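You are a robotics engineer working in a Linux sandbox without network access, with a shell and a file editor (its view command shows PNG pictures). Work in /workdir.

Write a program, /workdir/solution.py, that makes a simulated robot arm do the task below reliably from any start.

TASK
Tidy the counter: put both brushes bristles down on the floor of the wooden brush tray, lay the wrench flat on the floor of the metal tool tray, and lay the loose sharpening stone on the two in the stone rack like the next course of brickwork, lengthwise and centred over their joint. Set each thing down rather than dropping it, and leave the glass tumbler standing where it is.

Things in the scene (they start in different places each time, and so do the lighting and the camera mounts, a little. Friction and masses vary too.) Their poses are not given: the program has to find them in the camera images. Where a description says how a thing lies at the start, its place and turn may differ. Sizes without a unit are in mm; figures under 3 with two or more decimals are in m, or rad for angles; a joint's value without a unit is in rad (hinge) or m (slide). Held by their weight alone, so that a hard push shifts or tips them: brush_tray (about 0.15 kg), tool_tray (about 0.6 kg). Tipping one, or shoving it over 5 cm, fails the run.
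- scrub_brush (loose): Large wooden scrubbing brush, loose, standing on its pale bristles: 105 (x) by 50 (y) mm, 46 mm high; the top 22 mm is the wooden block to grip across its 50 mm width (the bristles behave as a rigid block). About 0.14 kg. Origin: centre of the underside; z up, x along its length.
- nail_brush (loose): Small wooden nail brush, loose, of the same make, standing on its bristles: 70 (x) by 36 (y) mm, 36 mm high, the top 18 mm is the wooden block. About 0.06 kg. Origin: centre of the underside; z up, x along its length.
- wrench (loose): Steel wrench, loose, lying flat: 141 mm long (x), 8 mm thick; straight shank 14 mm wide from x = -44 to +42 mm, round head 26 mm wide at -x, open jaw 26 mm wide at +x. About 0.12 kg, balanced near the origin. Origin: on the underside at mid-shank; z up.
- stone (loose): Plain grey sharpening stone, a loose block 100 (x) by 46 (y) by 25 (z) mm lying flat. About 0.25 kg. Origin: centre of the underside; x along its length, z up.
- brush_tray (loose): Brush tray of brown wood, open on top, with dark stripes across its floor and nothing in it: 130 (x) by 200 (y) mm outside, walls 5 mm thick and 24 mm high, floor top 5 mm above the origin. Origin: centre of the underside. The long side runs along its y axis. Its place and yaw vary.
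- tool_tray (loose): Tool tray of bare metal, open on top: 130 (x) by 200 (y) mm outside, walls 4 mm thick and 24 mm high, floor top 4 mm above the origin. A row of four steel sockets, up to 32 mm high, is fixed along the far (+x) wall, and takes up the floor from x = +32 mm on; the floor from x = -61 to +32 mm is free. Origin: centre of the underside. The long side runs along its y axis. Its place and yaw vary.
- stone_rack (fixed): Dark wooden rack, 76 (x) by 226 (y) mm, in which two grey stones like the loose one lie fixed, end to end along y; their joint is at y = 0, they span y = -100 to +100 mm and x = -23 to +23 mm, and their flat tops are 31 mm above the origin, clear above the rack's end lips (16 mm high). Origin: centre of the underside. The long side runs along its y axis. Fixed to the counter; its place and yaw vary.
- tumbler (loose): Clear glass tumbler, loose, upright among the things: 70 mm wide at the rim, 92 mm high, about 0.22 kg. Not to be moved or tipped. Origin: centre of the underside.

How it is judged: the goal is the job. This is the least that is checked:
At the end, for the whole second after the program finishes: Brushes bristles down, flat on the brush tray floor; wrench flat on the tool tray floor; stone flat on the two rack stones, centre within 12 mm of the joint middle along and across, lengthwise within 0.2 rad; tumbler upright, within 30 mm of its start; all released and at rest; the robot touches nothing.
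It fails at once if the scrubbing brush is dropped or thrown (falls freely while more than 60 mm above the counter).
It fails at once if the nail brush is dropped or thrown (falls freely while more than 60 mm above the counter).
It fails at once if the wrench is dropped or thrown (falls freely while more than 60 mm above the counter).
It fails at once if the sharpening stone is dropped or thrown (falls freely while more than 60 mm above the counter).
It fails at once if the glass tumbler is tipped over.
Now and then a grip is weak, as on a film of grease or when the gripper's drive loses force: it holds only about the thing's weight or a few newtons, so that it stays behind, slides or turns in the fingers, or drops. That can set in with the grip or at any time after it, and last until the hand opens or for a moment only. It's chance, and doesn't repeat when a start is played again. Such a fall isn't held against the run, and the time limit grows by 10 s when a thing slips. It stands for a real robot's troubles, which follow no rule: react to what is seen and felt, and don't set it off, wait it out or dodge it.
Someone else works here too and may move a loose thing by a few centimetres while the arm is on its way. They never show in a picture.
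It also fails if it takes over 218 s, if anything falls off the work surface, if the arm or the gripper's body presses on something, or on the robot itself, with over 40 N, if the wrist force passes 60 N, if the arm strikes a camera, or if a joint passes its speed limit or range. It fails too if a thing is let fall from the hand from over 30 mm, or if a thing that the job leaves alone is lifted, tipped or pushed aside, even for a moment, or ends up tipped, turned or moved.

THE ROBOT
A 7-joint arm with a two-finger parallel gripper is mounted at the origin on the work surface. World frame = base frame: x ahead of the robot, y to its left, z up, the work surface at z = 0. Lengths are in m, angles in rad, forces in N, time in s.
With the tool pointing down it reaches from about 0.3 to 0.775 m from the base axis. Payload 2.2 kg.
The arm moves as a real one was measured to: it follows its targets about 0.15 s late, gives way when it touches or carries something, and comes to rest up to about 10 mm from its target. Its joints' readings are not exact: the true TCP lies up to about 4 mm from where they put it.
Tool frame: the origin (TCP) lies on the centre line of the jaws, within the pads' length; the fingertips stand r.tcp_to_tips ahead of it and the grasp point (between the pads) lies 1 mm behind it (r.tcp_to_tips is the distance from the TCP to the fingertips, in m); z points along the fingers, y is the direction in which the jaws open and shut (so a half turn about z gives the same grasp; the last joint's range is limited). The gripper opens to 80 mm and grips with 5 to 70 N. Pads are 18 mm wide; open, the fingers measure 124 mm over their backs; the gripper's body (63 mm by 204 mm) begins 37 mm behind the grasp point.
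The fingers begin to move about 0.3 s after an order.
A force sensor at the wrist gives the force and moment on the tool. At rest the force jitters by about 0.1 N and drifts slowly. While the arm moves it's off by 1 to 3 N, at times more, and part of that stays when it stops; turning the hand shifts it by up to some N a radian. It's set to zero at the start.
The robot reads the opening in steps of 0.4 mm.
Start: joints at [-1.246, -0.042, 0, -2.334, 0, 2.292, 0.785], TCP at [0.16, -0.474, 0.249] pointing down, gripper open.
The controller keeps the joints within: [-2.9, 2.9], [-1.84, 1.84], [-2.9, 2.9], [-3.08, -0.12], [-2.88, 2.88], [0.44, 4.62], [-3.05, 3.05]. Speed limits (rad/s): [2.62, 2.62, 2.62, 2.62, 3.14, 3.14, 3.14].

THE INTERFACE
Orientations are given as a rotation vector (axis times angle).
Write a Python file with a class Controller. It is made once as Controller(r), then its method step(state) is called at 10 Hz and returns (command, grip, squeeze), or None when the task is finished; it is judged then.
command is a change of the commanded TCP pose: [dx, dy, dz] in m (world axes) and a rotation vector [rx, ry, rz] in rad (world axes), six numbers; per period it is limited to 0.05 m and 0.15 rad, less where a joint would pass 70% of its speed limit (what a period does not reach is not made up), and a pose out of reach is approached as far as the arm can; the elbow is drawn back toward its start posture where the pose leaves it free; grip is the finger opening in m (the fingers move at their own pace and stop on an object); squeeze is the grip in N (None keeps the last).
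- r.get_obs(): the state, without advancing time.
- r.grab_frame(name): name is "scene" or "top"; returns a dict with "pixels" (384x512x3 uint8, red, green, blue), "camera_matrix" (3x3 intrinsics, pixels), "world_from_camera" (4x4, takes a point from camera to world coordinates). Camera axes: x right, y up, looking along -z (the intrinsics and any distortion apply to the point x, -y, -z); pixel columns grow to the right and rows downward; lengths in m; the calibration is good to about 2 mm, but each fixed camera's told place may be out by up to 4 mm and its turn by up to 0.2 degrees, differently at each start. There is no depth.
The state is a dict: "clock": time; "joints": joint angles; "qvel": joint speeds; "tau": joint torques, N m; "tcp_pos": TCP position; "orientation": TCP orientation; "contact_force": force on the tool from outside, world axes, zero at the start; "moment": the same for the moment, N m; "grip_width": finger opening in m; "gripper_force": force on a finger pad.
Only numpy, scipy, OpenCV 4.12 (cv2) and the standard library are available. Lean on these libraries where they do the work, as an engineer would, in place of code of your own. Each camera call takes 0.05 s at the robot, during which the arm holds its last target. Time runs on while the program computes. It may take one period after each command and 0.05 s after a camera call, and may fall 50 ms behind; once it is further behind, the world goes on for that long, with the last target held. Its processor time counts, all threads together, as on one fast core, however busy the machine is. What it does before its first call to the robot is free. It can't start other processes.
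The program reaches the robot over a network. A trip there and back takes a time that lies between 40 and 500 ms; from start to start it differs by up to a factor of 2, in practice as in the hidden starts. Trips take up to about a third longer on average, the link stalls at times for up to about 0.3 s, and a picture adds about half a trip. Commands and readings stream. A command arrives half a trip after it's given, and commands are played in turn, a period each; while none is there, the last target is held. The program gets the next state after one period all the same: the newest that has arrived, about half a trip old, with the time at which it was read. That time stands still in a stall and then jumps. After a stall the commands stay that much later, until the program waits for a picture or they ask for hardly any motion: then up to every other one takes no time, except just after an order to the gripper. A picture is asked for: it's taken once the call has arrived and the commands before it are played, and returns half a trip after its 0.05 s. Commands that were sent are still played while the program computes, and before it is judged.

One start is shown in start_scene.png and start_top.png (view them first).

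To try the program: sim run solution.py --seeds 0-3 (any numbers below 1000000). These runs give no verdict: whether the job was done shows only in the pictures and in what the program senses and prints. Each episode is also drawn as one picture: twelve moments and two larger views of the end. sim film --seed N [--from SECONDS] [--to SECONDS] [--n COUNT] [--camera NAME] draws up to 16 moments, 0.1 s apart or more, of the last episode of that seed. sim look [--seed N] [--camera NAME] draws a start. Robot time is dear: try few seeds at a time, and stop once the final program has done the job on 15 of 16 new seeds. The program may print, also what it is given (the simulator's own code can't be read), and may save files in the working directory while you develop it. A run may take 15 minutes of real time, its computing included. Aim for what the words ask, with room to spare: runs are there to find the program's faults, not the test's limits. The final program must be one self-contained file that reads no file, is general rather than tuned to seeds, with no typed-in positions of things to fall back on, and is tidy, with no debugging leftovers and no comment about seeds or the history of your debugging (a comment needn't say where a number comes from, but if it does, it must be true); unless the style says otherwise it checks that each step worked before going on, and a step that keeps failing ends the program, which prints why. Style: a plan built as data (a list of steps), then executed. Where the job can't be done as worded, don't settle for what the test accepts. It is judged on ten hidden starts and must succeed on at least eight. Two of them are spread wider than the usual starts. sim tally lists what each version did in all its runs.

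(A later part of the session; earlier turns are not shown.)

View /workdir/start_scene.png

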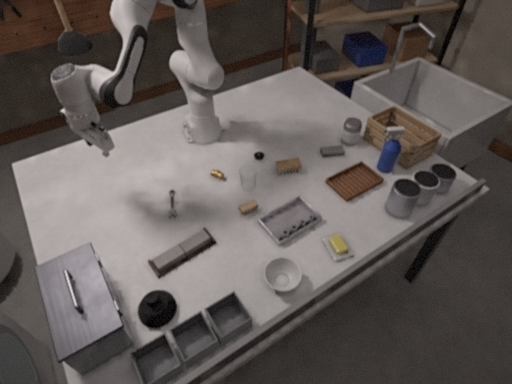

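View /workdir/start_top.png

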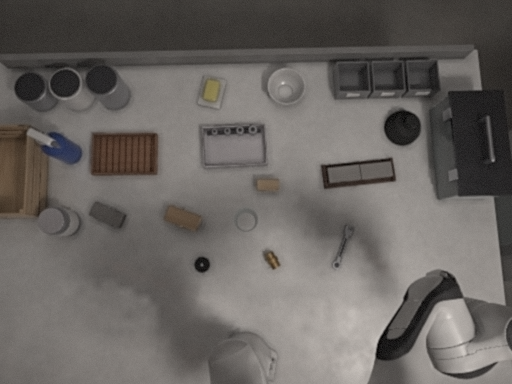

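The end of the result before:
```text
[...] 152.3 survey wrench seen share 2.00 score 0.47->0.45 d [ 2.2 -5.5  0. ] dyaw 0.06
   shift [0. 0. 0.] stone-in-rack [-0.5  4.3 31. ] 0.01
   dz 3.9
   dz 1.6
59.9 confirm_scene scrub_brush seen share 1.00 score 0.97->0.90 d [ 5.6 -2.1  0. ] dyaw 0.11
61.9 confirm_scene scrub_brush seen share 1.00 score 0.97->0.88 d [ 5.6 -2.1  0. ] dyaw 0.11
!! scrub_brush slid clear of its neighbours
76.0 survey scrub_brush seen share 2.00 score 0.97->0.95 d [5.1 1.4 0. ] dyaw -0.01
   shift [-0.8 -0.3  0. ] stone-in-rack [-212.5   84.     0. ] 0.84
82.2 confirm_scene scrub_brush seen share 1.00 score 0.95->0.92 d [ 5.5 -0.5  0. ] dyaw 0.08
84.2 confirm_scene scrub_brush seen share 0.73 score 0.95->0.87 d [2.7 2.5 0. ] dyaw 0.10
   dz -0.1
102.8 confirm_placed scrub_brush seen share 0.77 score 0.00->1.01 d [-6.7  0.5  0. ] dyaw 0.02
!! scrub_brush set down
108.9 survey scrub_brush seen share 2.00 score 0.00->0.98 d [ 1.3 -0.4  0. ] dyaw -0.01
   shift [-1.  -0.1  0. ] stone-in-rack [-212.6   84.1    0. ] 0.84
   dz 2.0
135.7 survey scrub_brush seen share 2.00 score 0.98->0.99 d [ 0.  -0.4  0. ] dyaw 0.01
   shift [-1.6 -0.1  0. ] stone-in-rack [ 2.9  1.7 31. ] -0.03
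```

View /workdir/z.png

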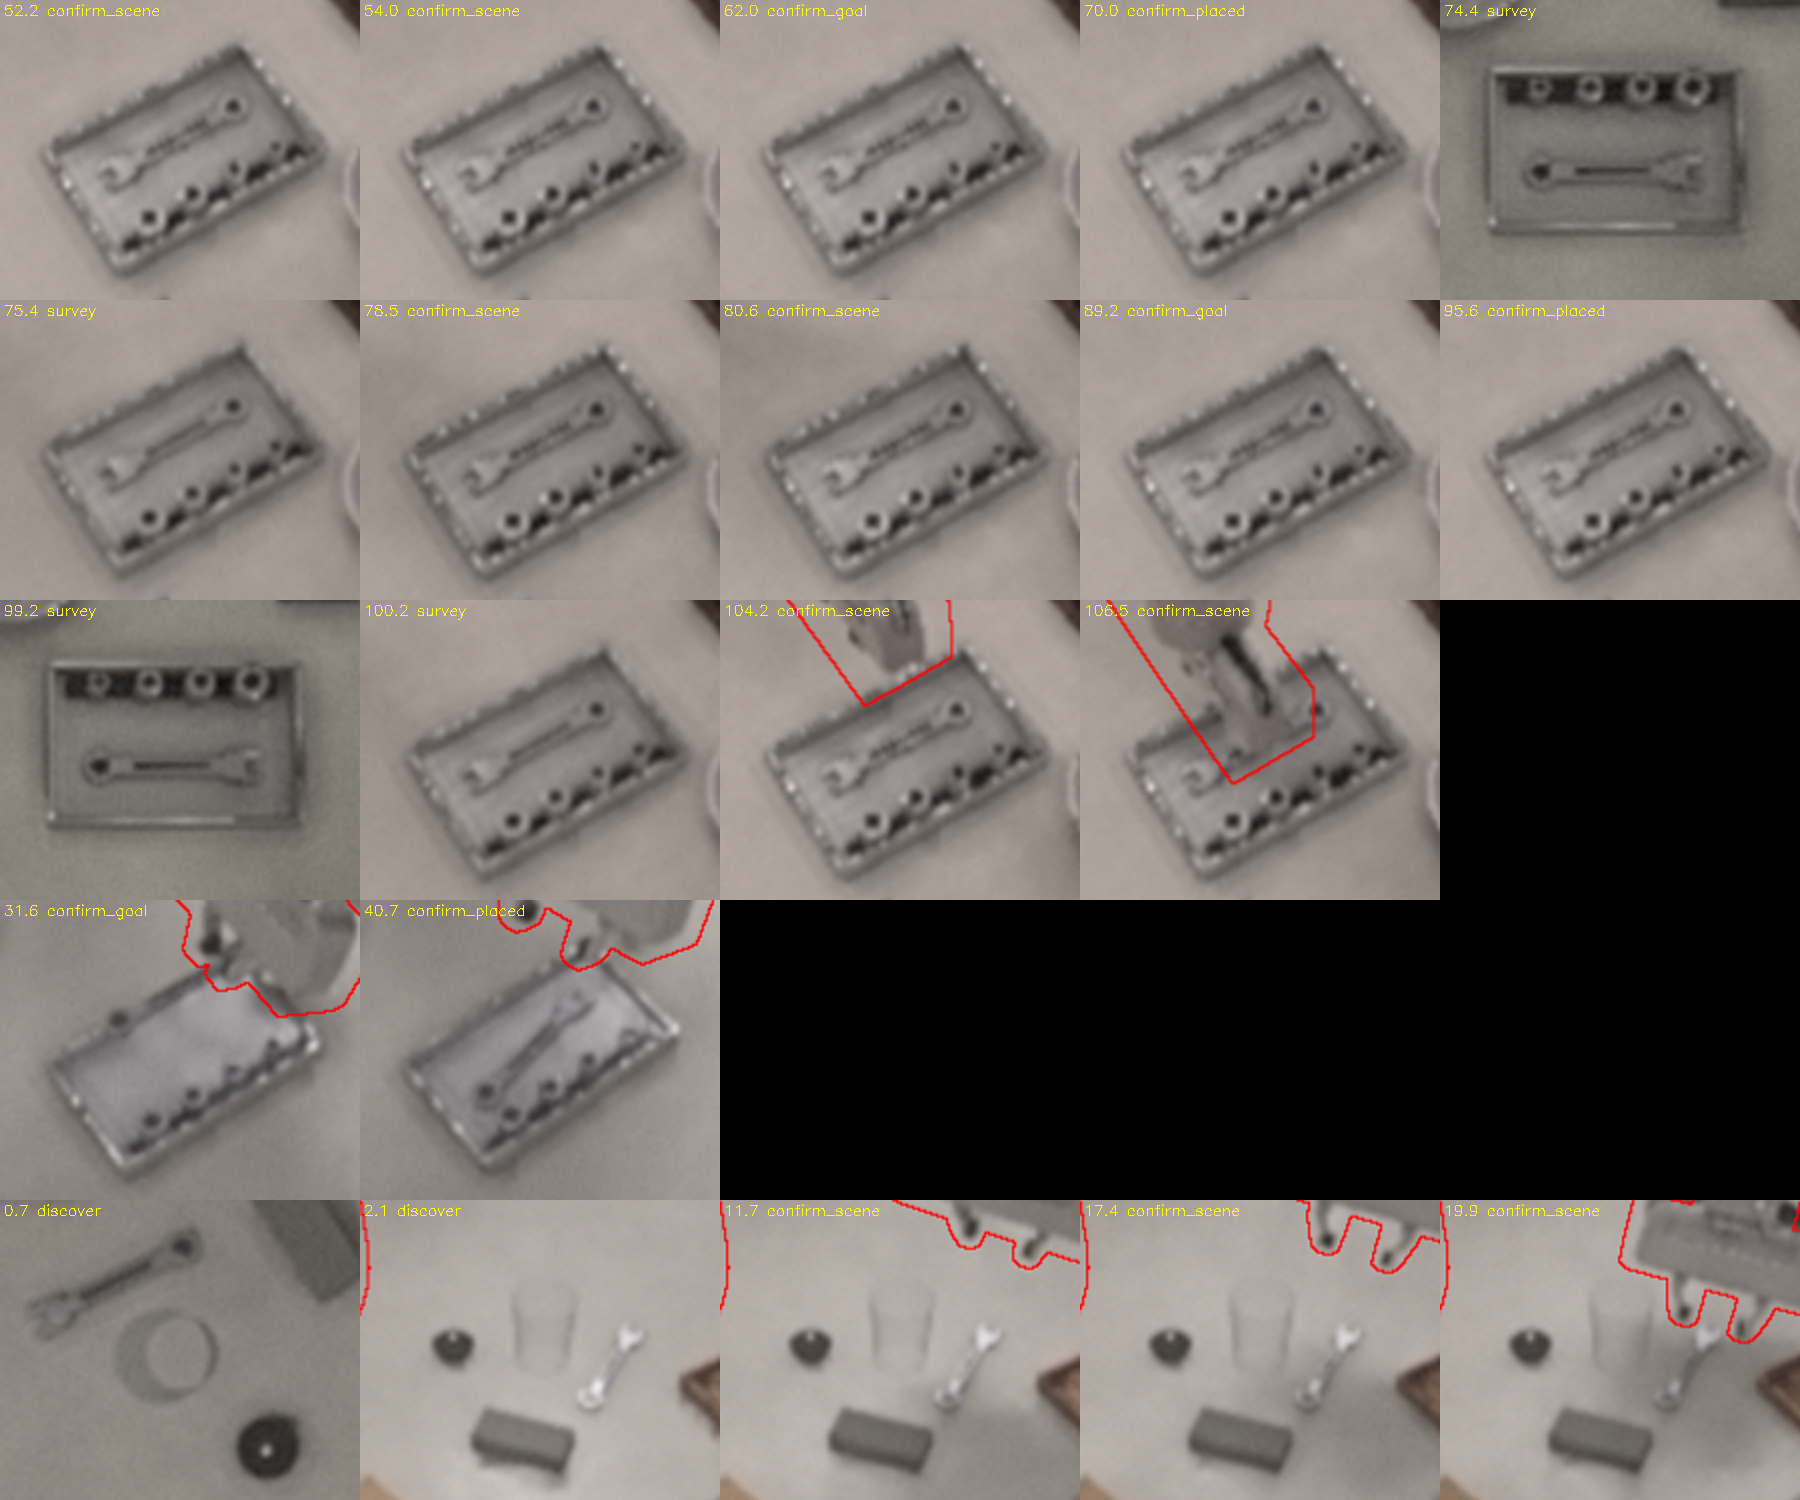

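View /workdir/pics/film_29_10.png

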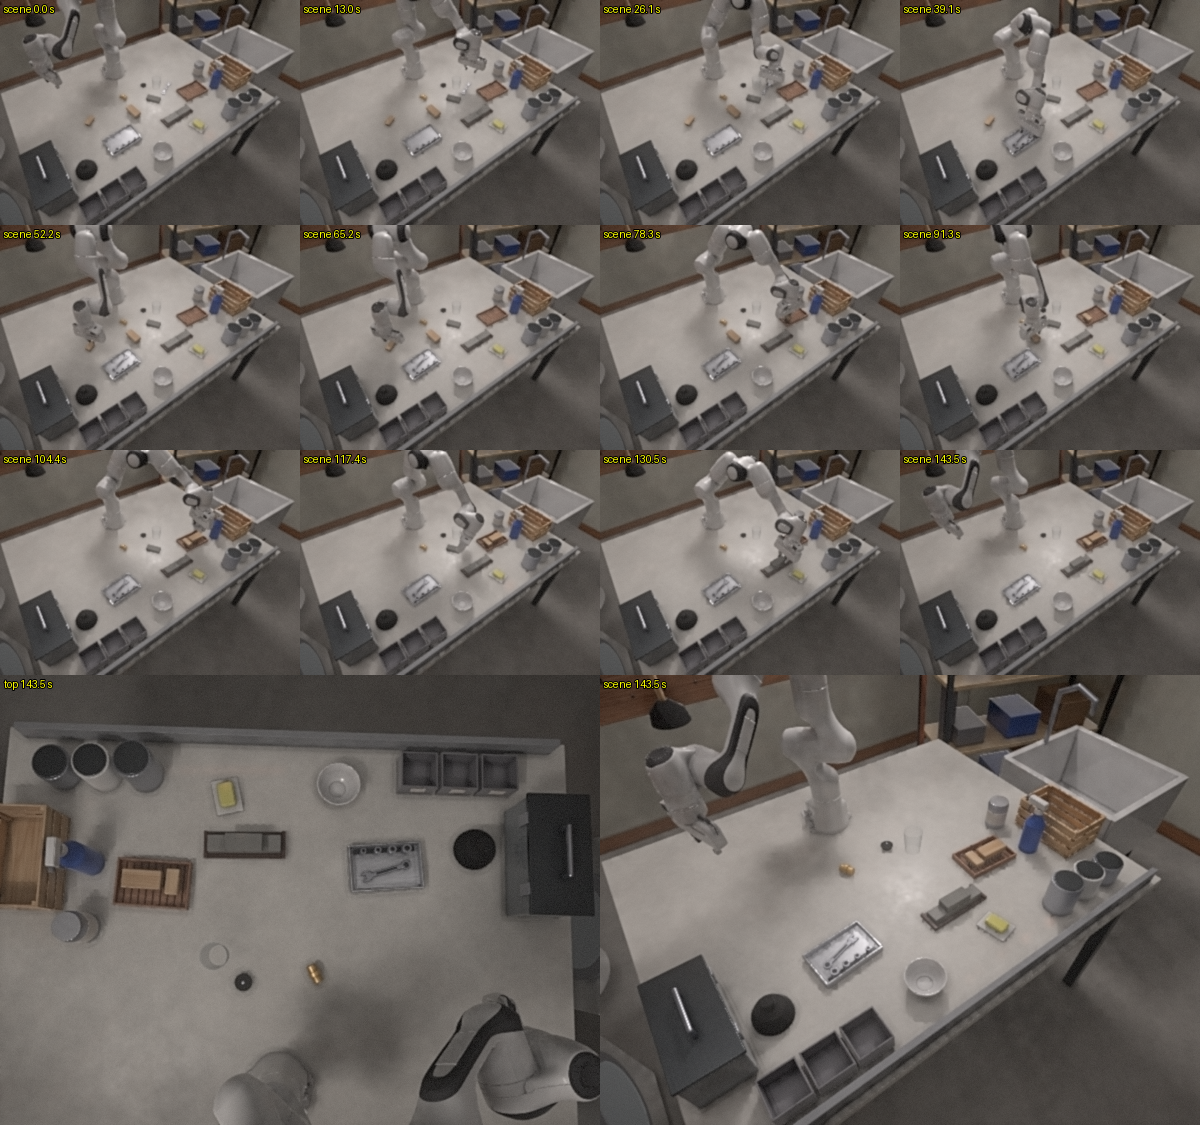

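```bash
cd /workdir; python3 dev/tr.py 10 49 51 36.5 39.8 | cut -c1-150; python3 - <<'E'
import pickle,numpy as np,itertools
for s in (3,10,11,12):
    R=pickle.load(open(f'runs/s{s}.pkl','rb'))
    for k,g in itertools.groupby(R['log'],lambda l:l[0] in('carry','confirm_goal','set_down')):
        g=list(g)
        if k: f=[l[1]['gripper_force'] for l in g];print(s,round(g[0][1]['clock']),round(min(f),1),round(max(f),1))
    q=np.array([abs(l[1]['qvel']) for l in R['log']]);i=q.max(1).argmax();print('qvel',q[i].round(1),R['log'][i][1]['clock'])
E
```

```text
49.02 grip      aimz 30.0 z 30.9 rad,tan [1.6 2.1] rot [ 3.2 -2.5  9. ] F [ 1.3 -0.5 -0.1] w 64.3 gf 0
49.10 grip      aimz 30.0 z 30.9 rad,tan [1.6 2. ] rot [ 3.2 -2.4  9.6] F [ 1.  -0.4  0.2] w 58.2 gf 0
49.19 grip      aimz 30.0 z 30.9 rad,tan [1.5 2. ] rot [ 3.3 -2.4 10.3] F [ 1.4 -0.3  0.2] w 49.5 gf 0
49.33 grip      aimz 30.0 z 30.9 rad,tan [1.5 1.9] rot [ 3.3 -2.4 11.2] F [ 1.2 -0.6  0. ] w 35.9 gf 50
49.43 grip      aimz 30.0 z 30.9 rad,tan [1.5 1.9] rot [ 3.4 -2.3 12. ] F [ 1.  -0.3  0.5] w 35.5 gf 50
49.52 carry     aimz 32.1 z 30.9 rad,tan [1.5 1.9] rot [ 3.4 -2.3 12.5] F [ 1.  -0.3  1.1] w 35.9 gf 37
49.62 carry     aimz 37.8 z 30.9 rad,tan [1.6 1.9] rot [ 3.4 -2.3 13.2] F [ 1.4 -0.3  0.2] w 35.9 gf 2
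49.68 carry     aimz 45.8 z 30.9 rad,tan [1.5 1.9] rot [ 3.5 -2.3 13.7] F [ 1.2 -0.5  0.1] w 35.9 gf 1
49.81 carry     aimz 55.0 z 30.9 rad,tan [1.5 1.9] rot [ 3.5 -2.3 14.5] F [ 1.2 -0.3  0.3] w 35.9 gf 1
49.92 carry     aimz 64.2 z 30.8 rad,tan [1.5 1.9] rot [ 3.6 -2.2 15.2] F [ 1.1 -0.4  0.2] w 35.9 gf 1
50.02 carry     aimz 72.2 z 30.8 rad,tan [1.5 1.9] rot [ 3.7 -2.2 15.8] F [ 1.4 -0.3  0.1] w 35.9 gf 1
50.09 carry     aimz 77.9 z 30.8 rad,tan [1.5 1.9] rot [ 3.7 -2.2 16.2] F [ 1.2 -0.3  0.2] w 35.9 gf 1
50.23 carry     aimz 80.0 z 30.1 rad,tan [0.2 1.9] rot [ 3.6  0.3 17.2] F [ 1.4  0.  -0.3] w 35.9 gf 1
50.33 carry     aimz 80.0 z 30.1 rad,tan [-0.6  0.7] rot [ 3.2  0.8 16.8] F [ 0.9 -0.  -0.5] w 35.9 gf 1
50.40 carry     aimz 80.0 z 32.3 rad,tan [-0.5 -2.9] rot [ 3.  -3.2 12.6] F [ 0.4 -0.3 -1.1] w 35.9 gf 1
50.51 carry     aimz 80.0 z 40.0 rad,tan [ 0.1 -8.7] rot [ 3.5 -8.2  5. ] F [ 1.3 -0.2  0.4] w 35.9 gf 1
50.62 carry     aimz 80.0 z 52.1 rad,tan [ -1.  -16.4] rot [  4.9 -10.1  -5.8] F [ 1.5 -0.   0.6] w 24.2 gf 0
50.73 let_go    aimz 80.0 z 62.4 rad,tan [ -1.1 -16.2] rot [  6.2 -10.1  -5.8] F [ 1.6 -0.6  0.7] w 5.7 gf 0
50.81 let_go    aimz 80.0 z 69.0 rad,tan [ -1.9 -16.1] rot [ 6.9 -9.4 -5.8] F [ 2.2 -1.   0.3] w 1.1 gf 0
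50.93 let_go    aimz 80.0 z 74.0 rad,tan [ -3.6 -16. ] rot [ 7.3 -7.8 -5.6] F [1.5 0.1 0.3] w 0.4 gf 0

36.58 set_down  aimz 10.4 z 19.6 rad,tan [1.1 0.3] rot [ 2.4  0.7 -3.5] F [ 1.2 -0.5 -0.6] w 22.3 gf 50
36.65 set_down  aimz 9.3 z 18.8 rad,tan [1.1 0.2] rot [ 2.2  0.4 -3.2] F [ 1.8 -1.3 -0.3] w 22.3 gf 50
36.77 set_down  aimz 8.2 z 18.0 rad,tan [1.3 0.2] rot [ 1.8 -0.8 -2.8] F [ 1.4 -1.   0.7] w 22.3 gf 50
36.89 set_down  aimz 7.1 z 18.0 rad,tan [1.9 0.1] rot [ 1.1 -2.3 -2.9] F [ 0.7 -0.5  2.3] w 22.3 gf 50
36.98 set_down  aimz 6.0 z 17.9 rad,tan [2.2 0.1] rot [ 0.9 -3.1 -3. ] F [ 0.4 -0.1  3.2] w 22.3 gf 50
37.08 set_down  aimz 15.9 z 17.9 rad,tan [2.6 0. ] rot [ 1.2 -3.9 -3. ] F [ 0.4 -0.3  4.1] w 22.3 gf 50
37.17 release   aimz 15.9 z 17.9 rad,tan [ 3. -0.] rot [ 1.7 -4.6 -3.1] F [ 0.1 -0.2  5.2] w 22.3 gf 50
37.27 release   aimz 15.9 z 17.8 rad,tan [ 3.4 -0.1] rot [ 2.1 -5.1 -3.3] F [-0.4  0.2  6.3] w 22.3 gf 50
37.38 release   aimz 15.9 z 17.8 rad,tan [ 3.8 -0. ] rot [ 2.1 -5.6 -3.5] F [-0.4  0.1  7.6] w 22.3 gf 50
37.49 release   aimz 15.9 z 17.8 rad,tan [4.2 0. ] rot [ 1.9 -6.2 -3.6] F [-0.2 -0.2  9.1] w 22.7 gf 50
37.58 release   aimz 15.9 z 17.7 rad,tan [4.5 0.1] rot [ 1.6 -6.8 -3.5] F [-0.6 -0.2  9.6] w 22.7 gf 50
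37.69 release   aimz 15.9 z 17.7 rad,tan [4.9 0.1] rot [ 1.3 -7.9 -3. ] F [-0.4  0.2 11.2] w 22.7 gf 50
37.78 release   aimz 15.9 z 18.0 rad,tan [5.  0.1] rot [ 0.6 -7.8 -2.1] F [ 1.5 -1.1  1.9] w 22.3 gf 50
37.88 release   aimz 15.9 z 18.0 rad,tan [4.7 0.2] rot [-0.  -6.  -0.6] F [ 1.7 -1.3  1.5] w 22.3 gf 50
37.95 release   aimz 15.9 z 18.0 rad,tan [4.5 0.3] rot [-0.  -5.  -0.2] F [ 1.6 -0.7  1.5] w 22.3 gf 50
38.08 release   aimz 15.9 z 17.9 rad,tan [4.1 0.3] rot [ 0.3 -3.4 -0.2] F [ 1.  -1.   0.3] w 25.3 gf 0
38.19 release   aimz 15.9 z 17.6 rad,tan [3.6 0.5] rot [ 0.4 -1.7 -0.1] F [ 1.3 -0.8  1.2] w 35.9 gf 1
38.27 release   aimz 15.9 z 17.8 rad,tan [3.8 1. ] rot [ 1.5 -2.2  0.7] F [ 2.7 -0.9  0.6] w 43.1 gf 1
38.33 confirm_s aimz 18.0 z 17.9 rad,tan [4.  1.4] rot [ 2.  -2.4  1.4] F [ 2.6 -0.8  0.2] w 49.1 gf 1
38.48 confirm_s aimz 23.8 z 17.8 rad,tan [4.3 1.6] rot [ 2.1 -2.3  2. ] F [ 2.6 -0.7  0.7] w 55.6 gf 1
38.56 confirm_s aimz 32.7 z 17.8 rad,tan [4.4 1.8] rot [ 2.3 -2.2  2.1] F [ 2.3 -0.4  1. ] w 55.9 gf 1
38.69 confirm_s aimz 43.9 z 17.8 rad,tan [4.4 1.8] rot [ 2.4 -2.   2. ] F [ 2.4 -0.6  0.9] w 55.9 gf 1
38.78 confirm_s aimz 56.9 z 17.8 rad,tan [4.4 1.8] rot [ 2.5 -1.8  2. ] F [ 2.5 -0.4  1. ] w 55.9 gf 1
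38.88 confirm_s aimz 70.8 z 17.8 rad,tan [4.4 1.8] rot [ 2.7 -1.7  2. ] F [ 2.3 -0.6  1. ] w 55.9 gf 1
38.94 confirm_s aimz 85.1 z 17.8 rad,tan [4.4 1.8] rot [ 2.8 -1.6  2. ] F [ 2.1 -0.6  0.9] w 55.9 gf 1
39.09 confirm_s aimz 99.0 z 17.3 rad,tan [2.9 1.1] rot [-0.3  3.   4.7] F [ 3.2 -0.6  3.6] w 55.9 gf 2
39.17 confirm_s aimz 112.0 z 17.5 rad,tan [1. 0.] rot [-5.3  6.9  7.6] F [ 2.6 -0.8  1.6] w 55.9 gf 1
39.25 confirm_s aimz 123.2 z 19.0 rad,tan [-1.  -0.9] rot [-9.5  9.2  8.9] F [ 1.   0.  -1.1] w 55.9 gf 0
39.38 confirm_s aimz 132.1 z 27.6 rad,tan [-1.5 -2. ] rot [-12.6   5.3  12.7] F [ 1.1 -0.1 -0.9] w 55.9 gf 0
39.49 confirm_s aimz 137.9 z 41.0 rad,tan [ 0.4 -2.1] rot [-10.1  -5.   19. ] F [ 1.4 -0.7  0.4] w 55.9 gf 0
39.59 confirm_s aimz 140.0 z 55.6 rad,tan [ 1.9 -2. ] rot [ -6.3 -13.4  23.1] F [ 1.4 -0.6  0.3] w 55.9 gf 0
39.69 confirm_p aimz 140.0 z 70.5 rad,tan [ 2.3 -2.2] rot [ -4.7 -16.3  22.9] F [ 0.6 -0.7 -0. ] w 55.9 gf 0
39.78 confirm_p aimz 140.0 z 84.0 rad,tan [ 2.3 -1.8] rot [ -3.5 -17.   21.2] F [ 2.5 -0.5 -0.7] w 55.9 gf 0

3 23 50.0 50.1
3 45 50.0 50.0
3 65 49.7 49.7
3 118 31.7 49.9
qvel [0.1 0.7 0.1 1.2 0.3 0.6 0.5] 37.0333
10 26 49.7 50.2
10 50 0.0 37.5
10 57 0.0 0.0
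10 69 50.0 50.0
10 80 0.0 0.0
10 81 0.0 0.0
10 92 49.9 49.9
10 103 0.0 0.0
10 109 0.0 0.0
10 122 50.0 50.0
10 133 0.0 0.0
10 139 0.0 0.0
qvel [1.5 0.5 1.  0.2 1.1 0.6 2.1] 42.6667
11 17 50.0 50.0
11 36 50.0 50.0
11 58 49.8 49.9
11 84 50.0 50.0
qvel [0.3 0.2 0.1 0.4 0.1 0.2 1.2] 60.7667
12 19 50.0 50.0
12 42 50.0 50.0
12 89 49.9 49.9
12 120 49.9 49.9
qvel [0.7 0.2 0.  0.3 0.  0.1 1.3] 58.5667
```

```bash
cd /workdir; export OMP_NUM_THREADS=1 OPENBLAS_NUM_THREADS=1; PYTHONPATH=dev python3 - <<'E'
from ed import *
rep('''        self.tensors = [self.structure_tensor(c) for c in (own_light, picture[..., 1] + picture[..., 2])]
''','''        self.texture = cv2.merge([detail, warmth - cv2.GaussianBlur(warmth, (0, 0), 2.5)])
        self.tensors = [self.structure_tensor(channel) for channel in (own_light, warmth)]
''')
rep('''        own_light = cv2.extractChannel(picture, 0)
''','''        own_light, warmth = cv2.extractChannel(picture, 0), picture[..., 1] + picture[..., 2]
''')
rep('''    def match(self, kind''','''    def sample(self, name, places, yaw):
        """The texture round the thing's upper outline if it were at each place, and which samples are visible."""
        u, v = self.pixel_maps(places, outline_band(name) @ rot_z(yaw).T)
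        return (cv2.remap(self.texture, u / 2 - 0.25, v / 2 - 0.25, cv2.INTER_LINEAR),
                cv2.remap(self.visible, u, v, cv2.INTER_NEAREST))

    def likeness(self, portrait, name, places, yaw):
        """Normalised correlation of the portrait, an earlier sample, with what is visible at each place."""
        texture, seen = self.sample(name, places, yaw)
        texture = (texture * seen[..., None]).reshape(len(places), -1)
        energy = np.einsum("ij,ij->i", texture, texture) * (seen @ (portrait ** 2).sum(axis=1))
        return texture @ portrait.ravel() / np.sqrt(energy + 1e-9) * ramp(seen.mean(axis=1), 0.2, 0.4)

    def match(self, kind''')
rep('''class View:''','''@lru_cache
def outline_band(name):
    """Points in a band along the thing's upper outline."""
    lx, ly, height = KINDS[name].size
    spacing = max(0.0035, ly / 35)
    points = lattice(np.arange(-0.12, 0.12, spacing), np.arange(-0.12, 0.12, spacing), [height])
    return points[np.abs(rectangle_distance(points[:, 0], points[:, 1], lx, ly) + 0.002) < 0.012]


class View:''')
rep('''"""What is known of the things on the counter. Lists of views hold both cameras, or the scene camera alone."""''','''"""What is known of the things on the counter. `views` are always the top and the scene camera's."""''')
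rep('''        self.first_views = []
''','''        self.first_views = []
        self.portraits = {}  # how each loose thing looked to the scene camera when last surveyed
''')
between('    def newcomers(','    def recover(','''    def take_portraits(self, views):
        self.portraits = {name: views[1].sample(name, self[name].pos[None], self[name].yaw)[0][0]
                          for name in (*JOBS, *TRAYS)}

    def track(self, view, name):
        """Follows a thing by its portrait, with the arm in the picture. Returns "seen", "moved", "hidden" or "lost"."""
        old, portrait = self[name], self.portraits[name]

        def best(thing, reach, count, turns):
            places, yaws = square(thing.pos, reach, count), thing.yaw + np.array(turns)
            scores = np.array([view.likeness(portrait, name, places, yaw) for yaw in yaws])
            i, j = np.unravel_index(scores.argmax(), scores.shape)
            return Thing(name, places[j], yaws[i], scores[i, j])

        if view.sample(name, old.pos[None], old.yaw)[1].mean() < 0.5:
            return "hidden"
        here = best(old, 0.004, 5, [0])
        if here.score > 0.85:
            return "seen"
        new = best(old, 0.065, 27, np.linspace(-0.45, 0.45, 7))
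        new = best(best(new, 0.004, 5, np.linspace(-0.09, 0.09, 7)), 0.001, 3, [0])
        if new.score > max(0.55, here.score + 0.12):
            self.things[name] = new
            return "moved"
        return "seen" if here.score > 0.3 else "lost"

    def newcomers(self, views, name, places, yaws, tries):
        """Fits of the thing, best first, leaving out look-alikes that were there from the start."""
        def rate(kind, places, yaw):
            now, then = (score(pair[:1], kind, places, yaw, coarse=True) for pair in (views, self.first_views))
            return now - 0.5 * np.maximum(then, 0)

        return [fit for fit in search(views, name, places, yaws, rate, tries)
                if fit.score > max(fit.kind.least, refine(self.first_views, fit, 0.002).score + 0.1)]

    def refit(self, views, name):
        """Fits a thing's model again near its last known place. Returns whether it was found there."""
        old = self[name]
        new = refine(views, old, 0.005)
        fits = self.newcomers(views, name, square(old.pos, 0.07, 21), yaw_grid(old.kind, old.yaw, 1.6), 3)
        if fits and fits[0].score > new.score + 0.04:
            new = fits[0]
        if new.score < 0.85 * old.kind.least:
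            return False
        self.things[name] = new
        return True

''')
rep('TOUCHABLE = {','TRAYS = ("brush_tray", "tool_tray")\nTOUCHABLE = {')
rep('''            raise StepFailed(f"cannot find {', '.join(sorted(missing))}")
''','''            raise StepFailed(f"cannot find {', '.join(sorted(missing))}")
        self.scene.take_portraits(self.scene.first_views)
''')
between('        for name in ("brush_tray", "tool_tray", "tumbler"):','        self.scene.align_with_arm','''        for name in (*TRAYS, "tumbler"):
            self.scene.refit(views, name)
        for name in JOBS:
            if name in self.strayed or not self.scene.refit(views, name):
                if not self.scene.recover(views, name):
                    raise StepFailed(f"cannot find the {name}")
                self.strayed.discard(name)
        self.scene.take_portraits(views)
''')
rep('''        views = yield from self.look()
        near =''','''        view, = yield from self.look()
        near =''')
rep('self.scene.follow(views, other) for other in near','self.scene.track(view, other) for other in near')
between('        views = yield from self.look()\n        self.check_hold()','            self.report(f"{name}: aiming','''        view, = yield from self.look()
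        self.check_hold()
        grasp = transfer.grasp
        expected = grasp.held(name, self.arm.pose)
        slides = np.linspace(-0.04, 0.04, 41)
        scores = score([view], expected.kind, expected.to_world(lattice(slides, [0], [0])), expected.yaw)
        slid = scores.max() > max(scores[np.abs(slides) < 0.011].max() + 0.12, expected.kind.least)
        if slid:
            grasp = replace(grasp, offset=grasp.offset - slides[scores.argmax()])
        view.hide(grasp.held(name, self.arm.pose).hull())
        moved = JOBS[name] in TRAYS and self.scene.track(view, JOBS[name]) == "moved"
        if slid or moved:
''')
rep('''("it sits askew in the hand" if slid else f"{moved[0]} was moved")''','''("it sits off centre" if slid else "its tray was moved")''')
between('    def confirm_placed','    # ---- moving','''    def confirm_placed(self, name):
        """A first check that the thing stayed where it was let go; the next survey measures it."""
        views = yield from self.look()
        thing = self.scene[name]
        missing = visible_share(views, thing) > LEAST_VISIBLE and refine(views, thing).score < 0.6 * thing.kind.least
        if missing or not self.scene.in_place(name):
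            raise StepFailed("it does not lie as it should")
        self.report(f"{name} set down")

''')
between('    def grip(self','    def check_hold','''    def grip(self, name, transfer):
        """Closes the fingers, a second time if they feel weak, and checks what they closed on."""
        if not (yield from self.close_fingers()):
            self.report(f"{name}: the grip is weak or empty, gripping again")
            yield from self.open_fingers(transfer.grasp.opening)
            if not (yield from self.close_fingers()):
                raise StepFailed("the grip is weak or empty")
        width = self.arm.state["grip_width"]
        if not narrowest(name) - 0.005 < width < KINDS[name].size[1] + 0.005:
            raise StepFailed(f"the fingers closed to {1000 * width:.0f} mm")
        self.held = name, transfer._replace(grasp=replace(transfer.grasp, width=width))

    def close_fingers(self):
        """Returns whether the fingers came to rest on something with their full force."""
        self.arm.opening = 0
        start, widths = self.arm.state["grip_width"], {}
        for _ in range(3 * FEEDBACK_DELAY):
            yield from self.arm.wait(1)
            widths[self.arm.state["clock"]] = self.arm.state["grip_width"]  # a stalled link repeats a reading
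            latest = list(widths.values())[-5:]
            if latest[0] < start - 0.002 and np.ptp(latest) < 0.001:
                break
        return self.arm.state["gripper_force"] > 0.8 * SQUEEZE

''')
rep('''        name, transfer = self.held
        if self.arm.state["grip_width"] < min(0.6 * transfer.grasp.width, GRIPS[name][1][0][1] - 0.005):''','''        name, _ = self.held
        if self.arm.state["grip_width"] < 0.6 * narrowest(name):''')
rep('''@dataclass(frozen=True)
class Grasp:''','''def narrowest(name):
    return min(width for _, width in GRIPS[name][1])


@dataclass(frozen=True)
class Grasp:''')
rep('''    def held(self, name, hand):''','''    def for_release(self):
        """The same grasp with no more opening than it takes to let go."""
        return replace(self, opening=min(self.opening, self.width + 0.022))

    def held(self, name, hand):''')
rep('hand_cost(grasp, goal, obstacles), goal))','hand_cost(grasp.for_release(), goal, obstacles), goal))')
rep('''        yield from self.open_fingers(transfer.grasp.opening)
        if felt''','''        yield from self.open_fingers(transfer.grasp.for_release().opening)
        if felt''')
rep('''        self.released = [thing for thing in self.released if thing.name != name] + [lying]''','''        if name != "wrench":  # its tapered parts do not centre well in the jaws
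            self.released = [thing for thing in self.released if thing.name != name] + [lying]''')
rep('''        seconds = np.maximum(np.linalg.norm(moves[:, :3], axis=1) / speed,
                             np.linalg.norm(moves[:, 3:], axis=1) / TURN_SPEED)''','''        seconds = np.max([np.linalg.norm(moves[:, :3], axis=1) / speed,
                          np.linalg.norm(moves[:, 3:], axis=1) / TURN_SPEED,
                          np.abs(np.diff(roll_joint(path.T))) / (1.3 * TURN_SPEED)], axis=0)''')
rep('opening - 0.008','opening - 0.005')
save()
t=open('dev/log.py').read()
i=t.index('        f0=');j=t.index('        a0=')
t=t[:i]+'''        f0=s.scene.track
        def track(v,n):
            o=s.scene[n]; r=f0(v,n); q=s.scene[n]; lk=lambda t:v.likeness(s.scene.portraits[n],n,square(t.pos,.004,5),t.yaw).max()
            s.notes.append(f"{s.arm.state['clock']:.1f} {s.tag} {n} {r} share {v.sample(n,o.pos[None],o.yaw)[1].mean():.2f} ncc {lk(o):.2f}->{lk(q):.2f} d {np.round(1e3*(q.pos-o.pos),1)} dyaw {q.yaw-o.yaw:.2f}"); return r
        s.scene.track=track
        def wr(f,nm):
            def g(v,n):
                o=s.scene[n]; r=f(v,n); q=s.scene[n]
                s.notes.append(f"{s.arm.state['clock']:.1f} {nm} {n} {r} score {q.score:.2f} d {np.round(1e3*(q.pos-o.pos),1)} dyaw {q.yaw-o.yaw:.2f}"); return r
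            return g
        s.scene.refit=wr(s.scene.refit,'refit'); s.scene.recover=wr(s.scene.recover,'recover')
'''+t[j:]
open('dev/log.py','w').write(t)
E
cat > dev/t5.py <<'E'
# replay the portrait tracker on recorded frames against the first look
import sys,pickle,time; sys.path.insert(0,'.')
from solution import *
for s in sys.argv[1:]:
    R=pickle.load(open(f'runs/s{s}.pkl','rb'));F=R['frames']
    sc=Scene();V=[View([F[0][1],F[1][1]]),View([F[2][1]])];sc.discover(V);sc.take_portraits(V);T0=dict(sc.things)
    gone={};order=[]
    for cam,f,st,tag,th,sh in F[3:]:
        if tag not in('confirm_scene','confirm_goal'): continue
        v=View([f]);v.eye+=sc.eye_shifts[1];hide_robot(v,st);o=f"{s} {st['clock']:5.1f} "
        for n in (*JOBS,*TRAYS):
            if np.linalg.norm(th[n][0]-T0[n].pos)>.05: o+=' '*22;continue
            p=sc[n];t=time.process_time();r=sc.track(v,n);q=sc[n]
            o+=f"{n[:4]} {r[:4]} {v.likeness(sc.portraits[n],n,square(p.pos,.004,5),p.yaw).max():.2f} {time.process_time()-t:.2f}s "
            if r=='moved': o+=f'<<{np.round(1e3*(q.pos-p.pos))} {q.score:.2f}>>'
        print(o)
E
python3 dev/t5.py 3 10 11 12
```

```text
3  12.0 wren seen 0.99 0.00s nail seen 0.96 0.00s scru move 0.29 0.05s <<[-13.  21.   0.] 0.85>>ston seen 0.95 0.00s brus seen 0.99 0.00s tool seen 1.00 0.00s 
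3  13.7 wren seen 0.99 0.00s nail seen 0.96 0.00s scru seen 0.83 0.05s ston seen 0.95 0.00s brus seen 0.99 0.00s tool seen 1.00 0.00s 
3  16.3 wren hidd 0.50 0.00s nail hidd 0.91 0.00s scru seen 0.46 0.05s ston seen 0.98 0.00s brus seen 0.99 0.00s tool seen 1.00 0.00s 
3  26.5 wren lost -0.11 0.05s nail seen 0.60 0.03s scru seen 0.94 0.00s ston seen 0.99 0.00s brus seen 0.99 0.00s tool seen 0.92 0.00s 
3  37.9                       nail seen 0.96 0.00s scru seen 0.63 0.05s ston seen 0.99 0.00s brus seen 0.99 0.00s tool seen 0.91 0.00s 
3  39.4                       nail seen 0.96 0.00s scru seen 0.62 0.05s ston seen 0.99 0.00s brus seen 1.00 0.00s tool seen 0.91 0.00s 
3  41.5                       nail hidd 0.00 0.00s scru seen 0.78 0.05s ston seen 0.99 0.00s brus seen 0.99 0.00s tool seen 0.92 0.00s 
3  48.4                       nail hidd 0.00 0.00s scru seen 0.59 0.05s ston seen 0.96 0.00s brus seen 0.84 0.04s tool seen 0.91 0.00s 
3  59.3                                             scru seen 0.90 0.00s ston seen 0.97 0.00s brus seen 0.94 0.00s tool seen 0.91 0.00s 
3  61.3                                             scru seen 0.65 0.05s ston seen 0.96 0.00s brus seen 0.94 0.00s tool seen 0.91 0.00s 
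3  68.9                                             scru hidd 0.04 0.00s ston seen 0.89 0.00s brus seen 0.80 0.04s tool seen 0.91 0.00s 
3  87.2                                                                   ston seen 0.99 0.00s brus seen 0.94 0.00s tool seen 0.90 0.00s 
3  89.6                                                                   ston seen 0.99 0.00s brus seen 0.94 0.00s tool seen 0.83 0.04s 
3 108.3                                                                   ston seen 0.99 0.00s brus seen 0.94 0.00s tool move 0.28 0.04s <<[-3. -5.  0.] 0.88>>
3 112.2                                                                   ston seen 0.98 0.00s brus seen 0.94 0.00s tool seen 0.89 0.00s 
3 114.4                                                                   ston hidd 0.54 0.00s brus seen 0.94 0.00s tool seen 0.89 0.00s 
3 121.0                                                                   ston hidd 0.00 0.00s brus seen 0.94 0.00s tool seen 0.89 0.00s 
10  11.7 wren seen 0.92 0.00s nail seen 0.98 0.00s scru seen 0.97 0.00s ston seen 0.97 0.00s brus seen 0.98 0.00s tool seen 0.89 0.00s 
10  17.4 wren seen 0.94 0.00s nail seen 0.98 0.00s scru seen 0.96 0.00s ston seen 0.98 0.00s brus seen 0.98 0.00s tool seen 0.88 0.00s 
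10  19.9 wren seen 0.87 0.00s nail seen 0.98 0.00s scru seen 0.93 0.00s ston seen 0.98 0.00s brus seen 0.97 0.00s tool seen 0.90 0.00s 
10  31.6 wren lost -0.00 0.05s nail seen 0.97 0.00s scru hidd 0.00 0.00s ston seen 0.99 0.00s brus seen 0.99 0.00s tool seen 0.75 0.04s 
10  43.4                       nail seen 0.94 0.00s scru seen 0.99 0.00s ston seen 1.00 0.00s brus seen 1.00 0.00s tool move 0.41 0.05s <<[-9. -1.  0.] 0.87>>
10  45.5                       nail seen 0.98 0.00s scru seen 0.99 0.00s ston seen 1.00 0.00s brus seen 0.99 0.00s tool seen 0.87 0.00s 
10  62.7                       nail seen 0.95 0.00s scru seen 0.99 0.00s ston seen 1.00 0.00s brus seen 1.00 0.00s tool seen 0.87 0.00s 
10  64.8                       nail seen 0.95 0.00s scru seen 0.99 0.00s ston seen 0.99 0.00s brus seen 1.00 0.00s tool seen 0.87 0.00s 
10  74.5                       nail lost -0.02 0.03s scru seen 0.98 0.00s ston seen 1.00 0.00s brus seen 0.96 0.00s tool seen 0.77 0.04s 
10  85.5                                             scru seen 0.98 0.00s ston seen 0.99 0.00s brus seen 0.97 0.00s tool seen 0.76 0.04s 
10  87.6                                             scru seen 0.87 0.00s ston seen 0.99 0.00s brus seen 0.97 0.00s tool seen 0.73 0.05s 
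10  96.3                                             scru lost 0.24 0.05s ston seen 0.99 0.00s brus seen 0.82 0.04s tool seen 0.78 0.04s 
10 114.9                                                                   ston seen 1.00 0.00s brus seen 0.88 0.00s tool seen 0.81 0.05s 
10 117.2                                                                   ston hidd 0.99 0.00s brus seen 0.88 0.00s tool seen 0.77 0.04s 
10 125.7                                                                   ston lost 0.08 0.04s brus hidd 0.10 0.00s tool seen 0.76 0.04s 
11   8.7 wren seen 0.98 0.00s nail seen 0.95 0.00s scru seen 0.90 0.00s ston seen 0.96 0.00s brus seen 0.96 0.00s tool seen 0.92 0.00s 
11  11.2 wren hidd 0.98 0.00s nail seen 0.95 0.00s scru seen 0.93 0.00s ston seen 0.96 0.00s brus seen 0.96 0.00s tool seen 0.93 0.00s 
11  19.9 wren hidd -0.06 0.00s nail seen 0.89 0.00s scru seen 0.92 0.00s ston seen 0.97 0.00s brus seen 0.95 0.00s tool seen 0.83 0.04s 
11  31.0                       nail seen 0.94 0.00s scru seen 0.92 0.00s ston seen 0.96 0.00s brus seen 0.96 0.00s tool seen 0.93 0.00s 
11  32.9                       nail seen 0.94 0.00s scru seen 0.95 0.00s ston seen 0.96 0.00s brus seen 0.96 0.00s tool seen 0.93 0.00s 
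11  41.7                       nail lost 0.07 0.04s scru seen 0.91 0.00s ston seen 0.96 0.00s brus seen 0.89 0.00s tool seen 0.93 0.00s 
11  52.2                                             scru seen 0.87 0.00s ston seen 0.95 0.00s brus seen 0.90 0.00s tool seen 0.93 0.00s 
11  54.0                                             scru seen 0.92 0.00s ston seen 0.95 0.00s brus seen 0.90 0.00s tool seen 0.93 0.00s 
11  62.0                                             scru lost 0.02 0.05s ston seen 0.95 0.00s brus seen 0.67 0.04s tool seen 0.93 0.00s 
11  78.5                                                                   ston seen 0.97 0.00s brus seen 0.88 0.00s tool seen 0.95 0.00s 
11  80.6                                                                   ston seen 0.93 0.00s brus seen 0.87 0.00s tool seen 0.94 0.00s 
11  89.2                                                                   ston lost 0.12 0.05s brus seen 0.89 0.00s tool seen 0.92 0.00s 
11 104.2                                                                                         brus seen 0.87 0.00s tool seen 0.92 0.00s 
11 106.5                                                                                         brus seen 0.86 0.00s tool seen 0.91 0.00s 
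11 121.5                                                                                         brus seen 0.87 0.00s tool seen 0.87 0.00s 
11 123.7                                                                                         brus seen 0.86 0.00s tool seen 0.88 0.00s 
11 138.6                                                                                         brus seen 0.86 0.00s tool move 0.67 0.04s <<[-6. -1.  0.] 0.80>>
11 140.8                                                                                         brus seen 0.87 0.00s tool seen 0.80 0.04s 
12  10.6 wren seen 1.00 0.00s nail seen 0.97 0.00s scru seen 0.91 0.00s ston seen 0.66 0.05s brus seen 0.99 0.00s tool seen 0.99 0.00s 
12  13.2 wren hidd 0.98 0.00s nail seen 0.98 0.00s scru seen 0.97 0.00s ston seen 0.63 0.05s brus seen 0.99 0.00s tool seen 0.99 0.00s 
12  23.7 wren lost 0.00 0.05s nail seen 0.99 0.00s scru hidd 0.00 0.00s ston seen 0.96 0.00s brus seen 0.99 0.00s tool seen 0.88 0.00s 
12  35.8                       nail seen 0.97 0.00s scru seen 0.99 0.00s ston seen 0.92 0.00s brus seen 0.99 0.00s tool seen 0.99 0.00s 
12  38.0                       nail seen 0.79 0.03s scru seen 0.99 0.00s ston seen 0.91 0.00s brus seen 0.99 0.00s tool seen 0.98 0.00s 
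12  45.9                       nail lost 0.05 0.03s scru seen 0.89 0.00s ston move 0.25 0.05s <<[-35. -38.   0.] 0.70>>brus seen 0.95 0.00s tool seen 0.94 0.00s 
12  59.9                                             scru seen 0.98 0.00s ston move -0.06 0.05s <<[35. 38.  0.] 0.98>>brus seen 0.96 0.00s tool seen 0.98 0.00s 
12  61.9                                             scru seen 0.91 0.00s ston seen 0.97 0.00s brus seen 0.96 0.00s tool seen 0.98 0.00s 
12  82.2                                             scru seen 0.68 0.05s ston seen 0.98 0.00s brus seen 0.96 0.00s tool seen 0.97 0.00s 
12  84.2                                             scru seen 0.74 0.05s ston seen 0.98 0.00s brus seen 0.96 0.00s tool seen 0.97 0.00s 
12  94.5                                             scru seen 0.67 0.05s ston seen 0.44 0.05s brus seen 0.71 0.04s tool seen 0.96 0.00s 
12 113.6                                                                   ston seen 0.98 0.00s brus seen 0.95 0.00s tool seen 0.98 0.00s 
12 116.0                                                                   ston seen 0.91 0.00s brus seen 0.96 0.00s tool seen 0.98 0.00s 
12 123.8                                                                   ston hidd 0.00 0.00s brus seen 0.96 0.00s tool seen 0.93 0.00s
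```

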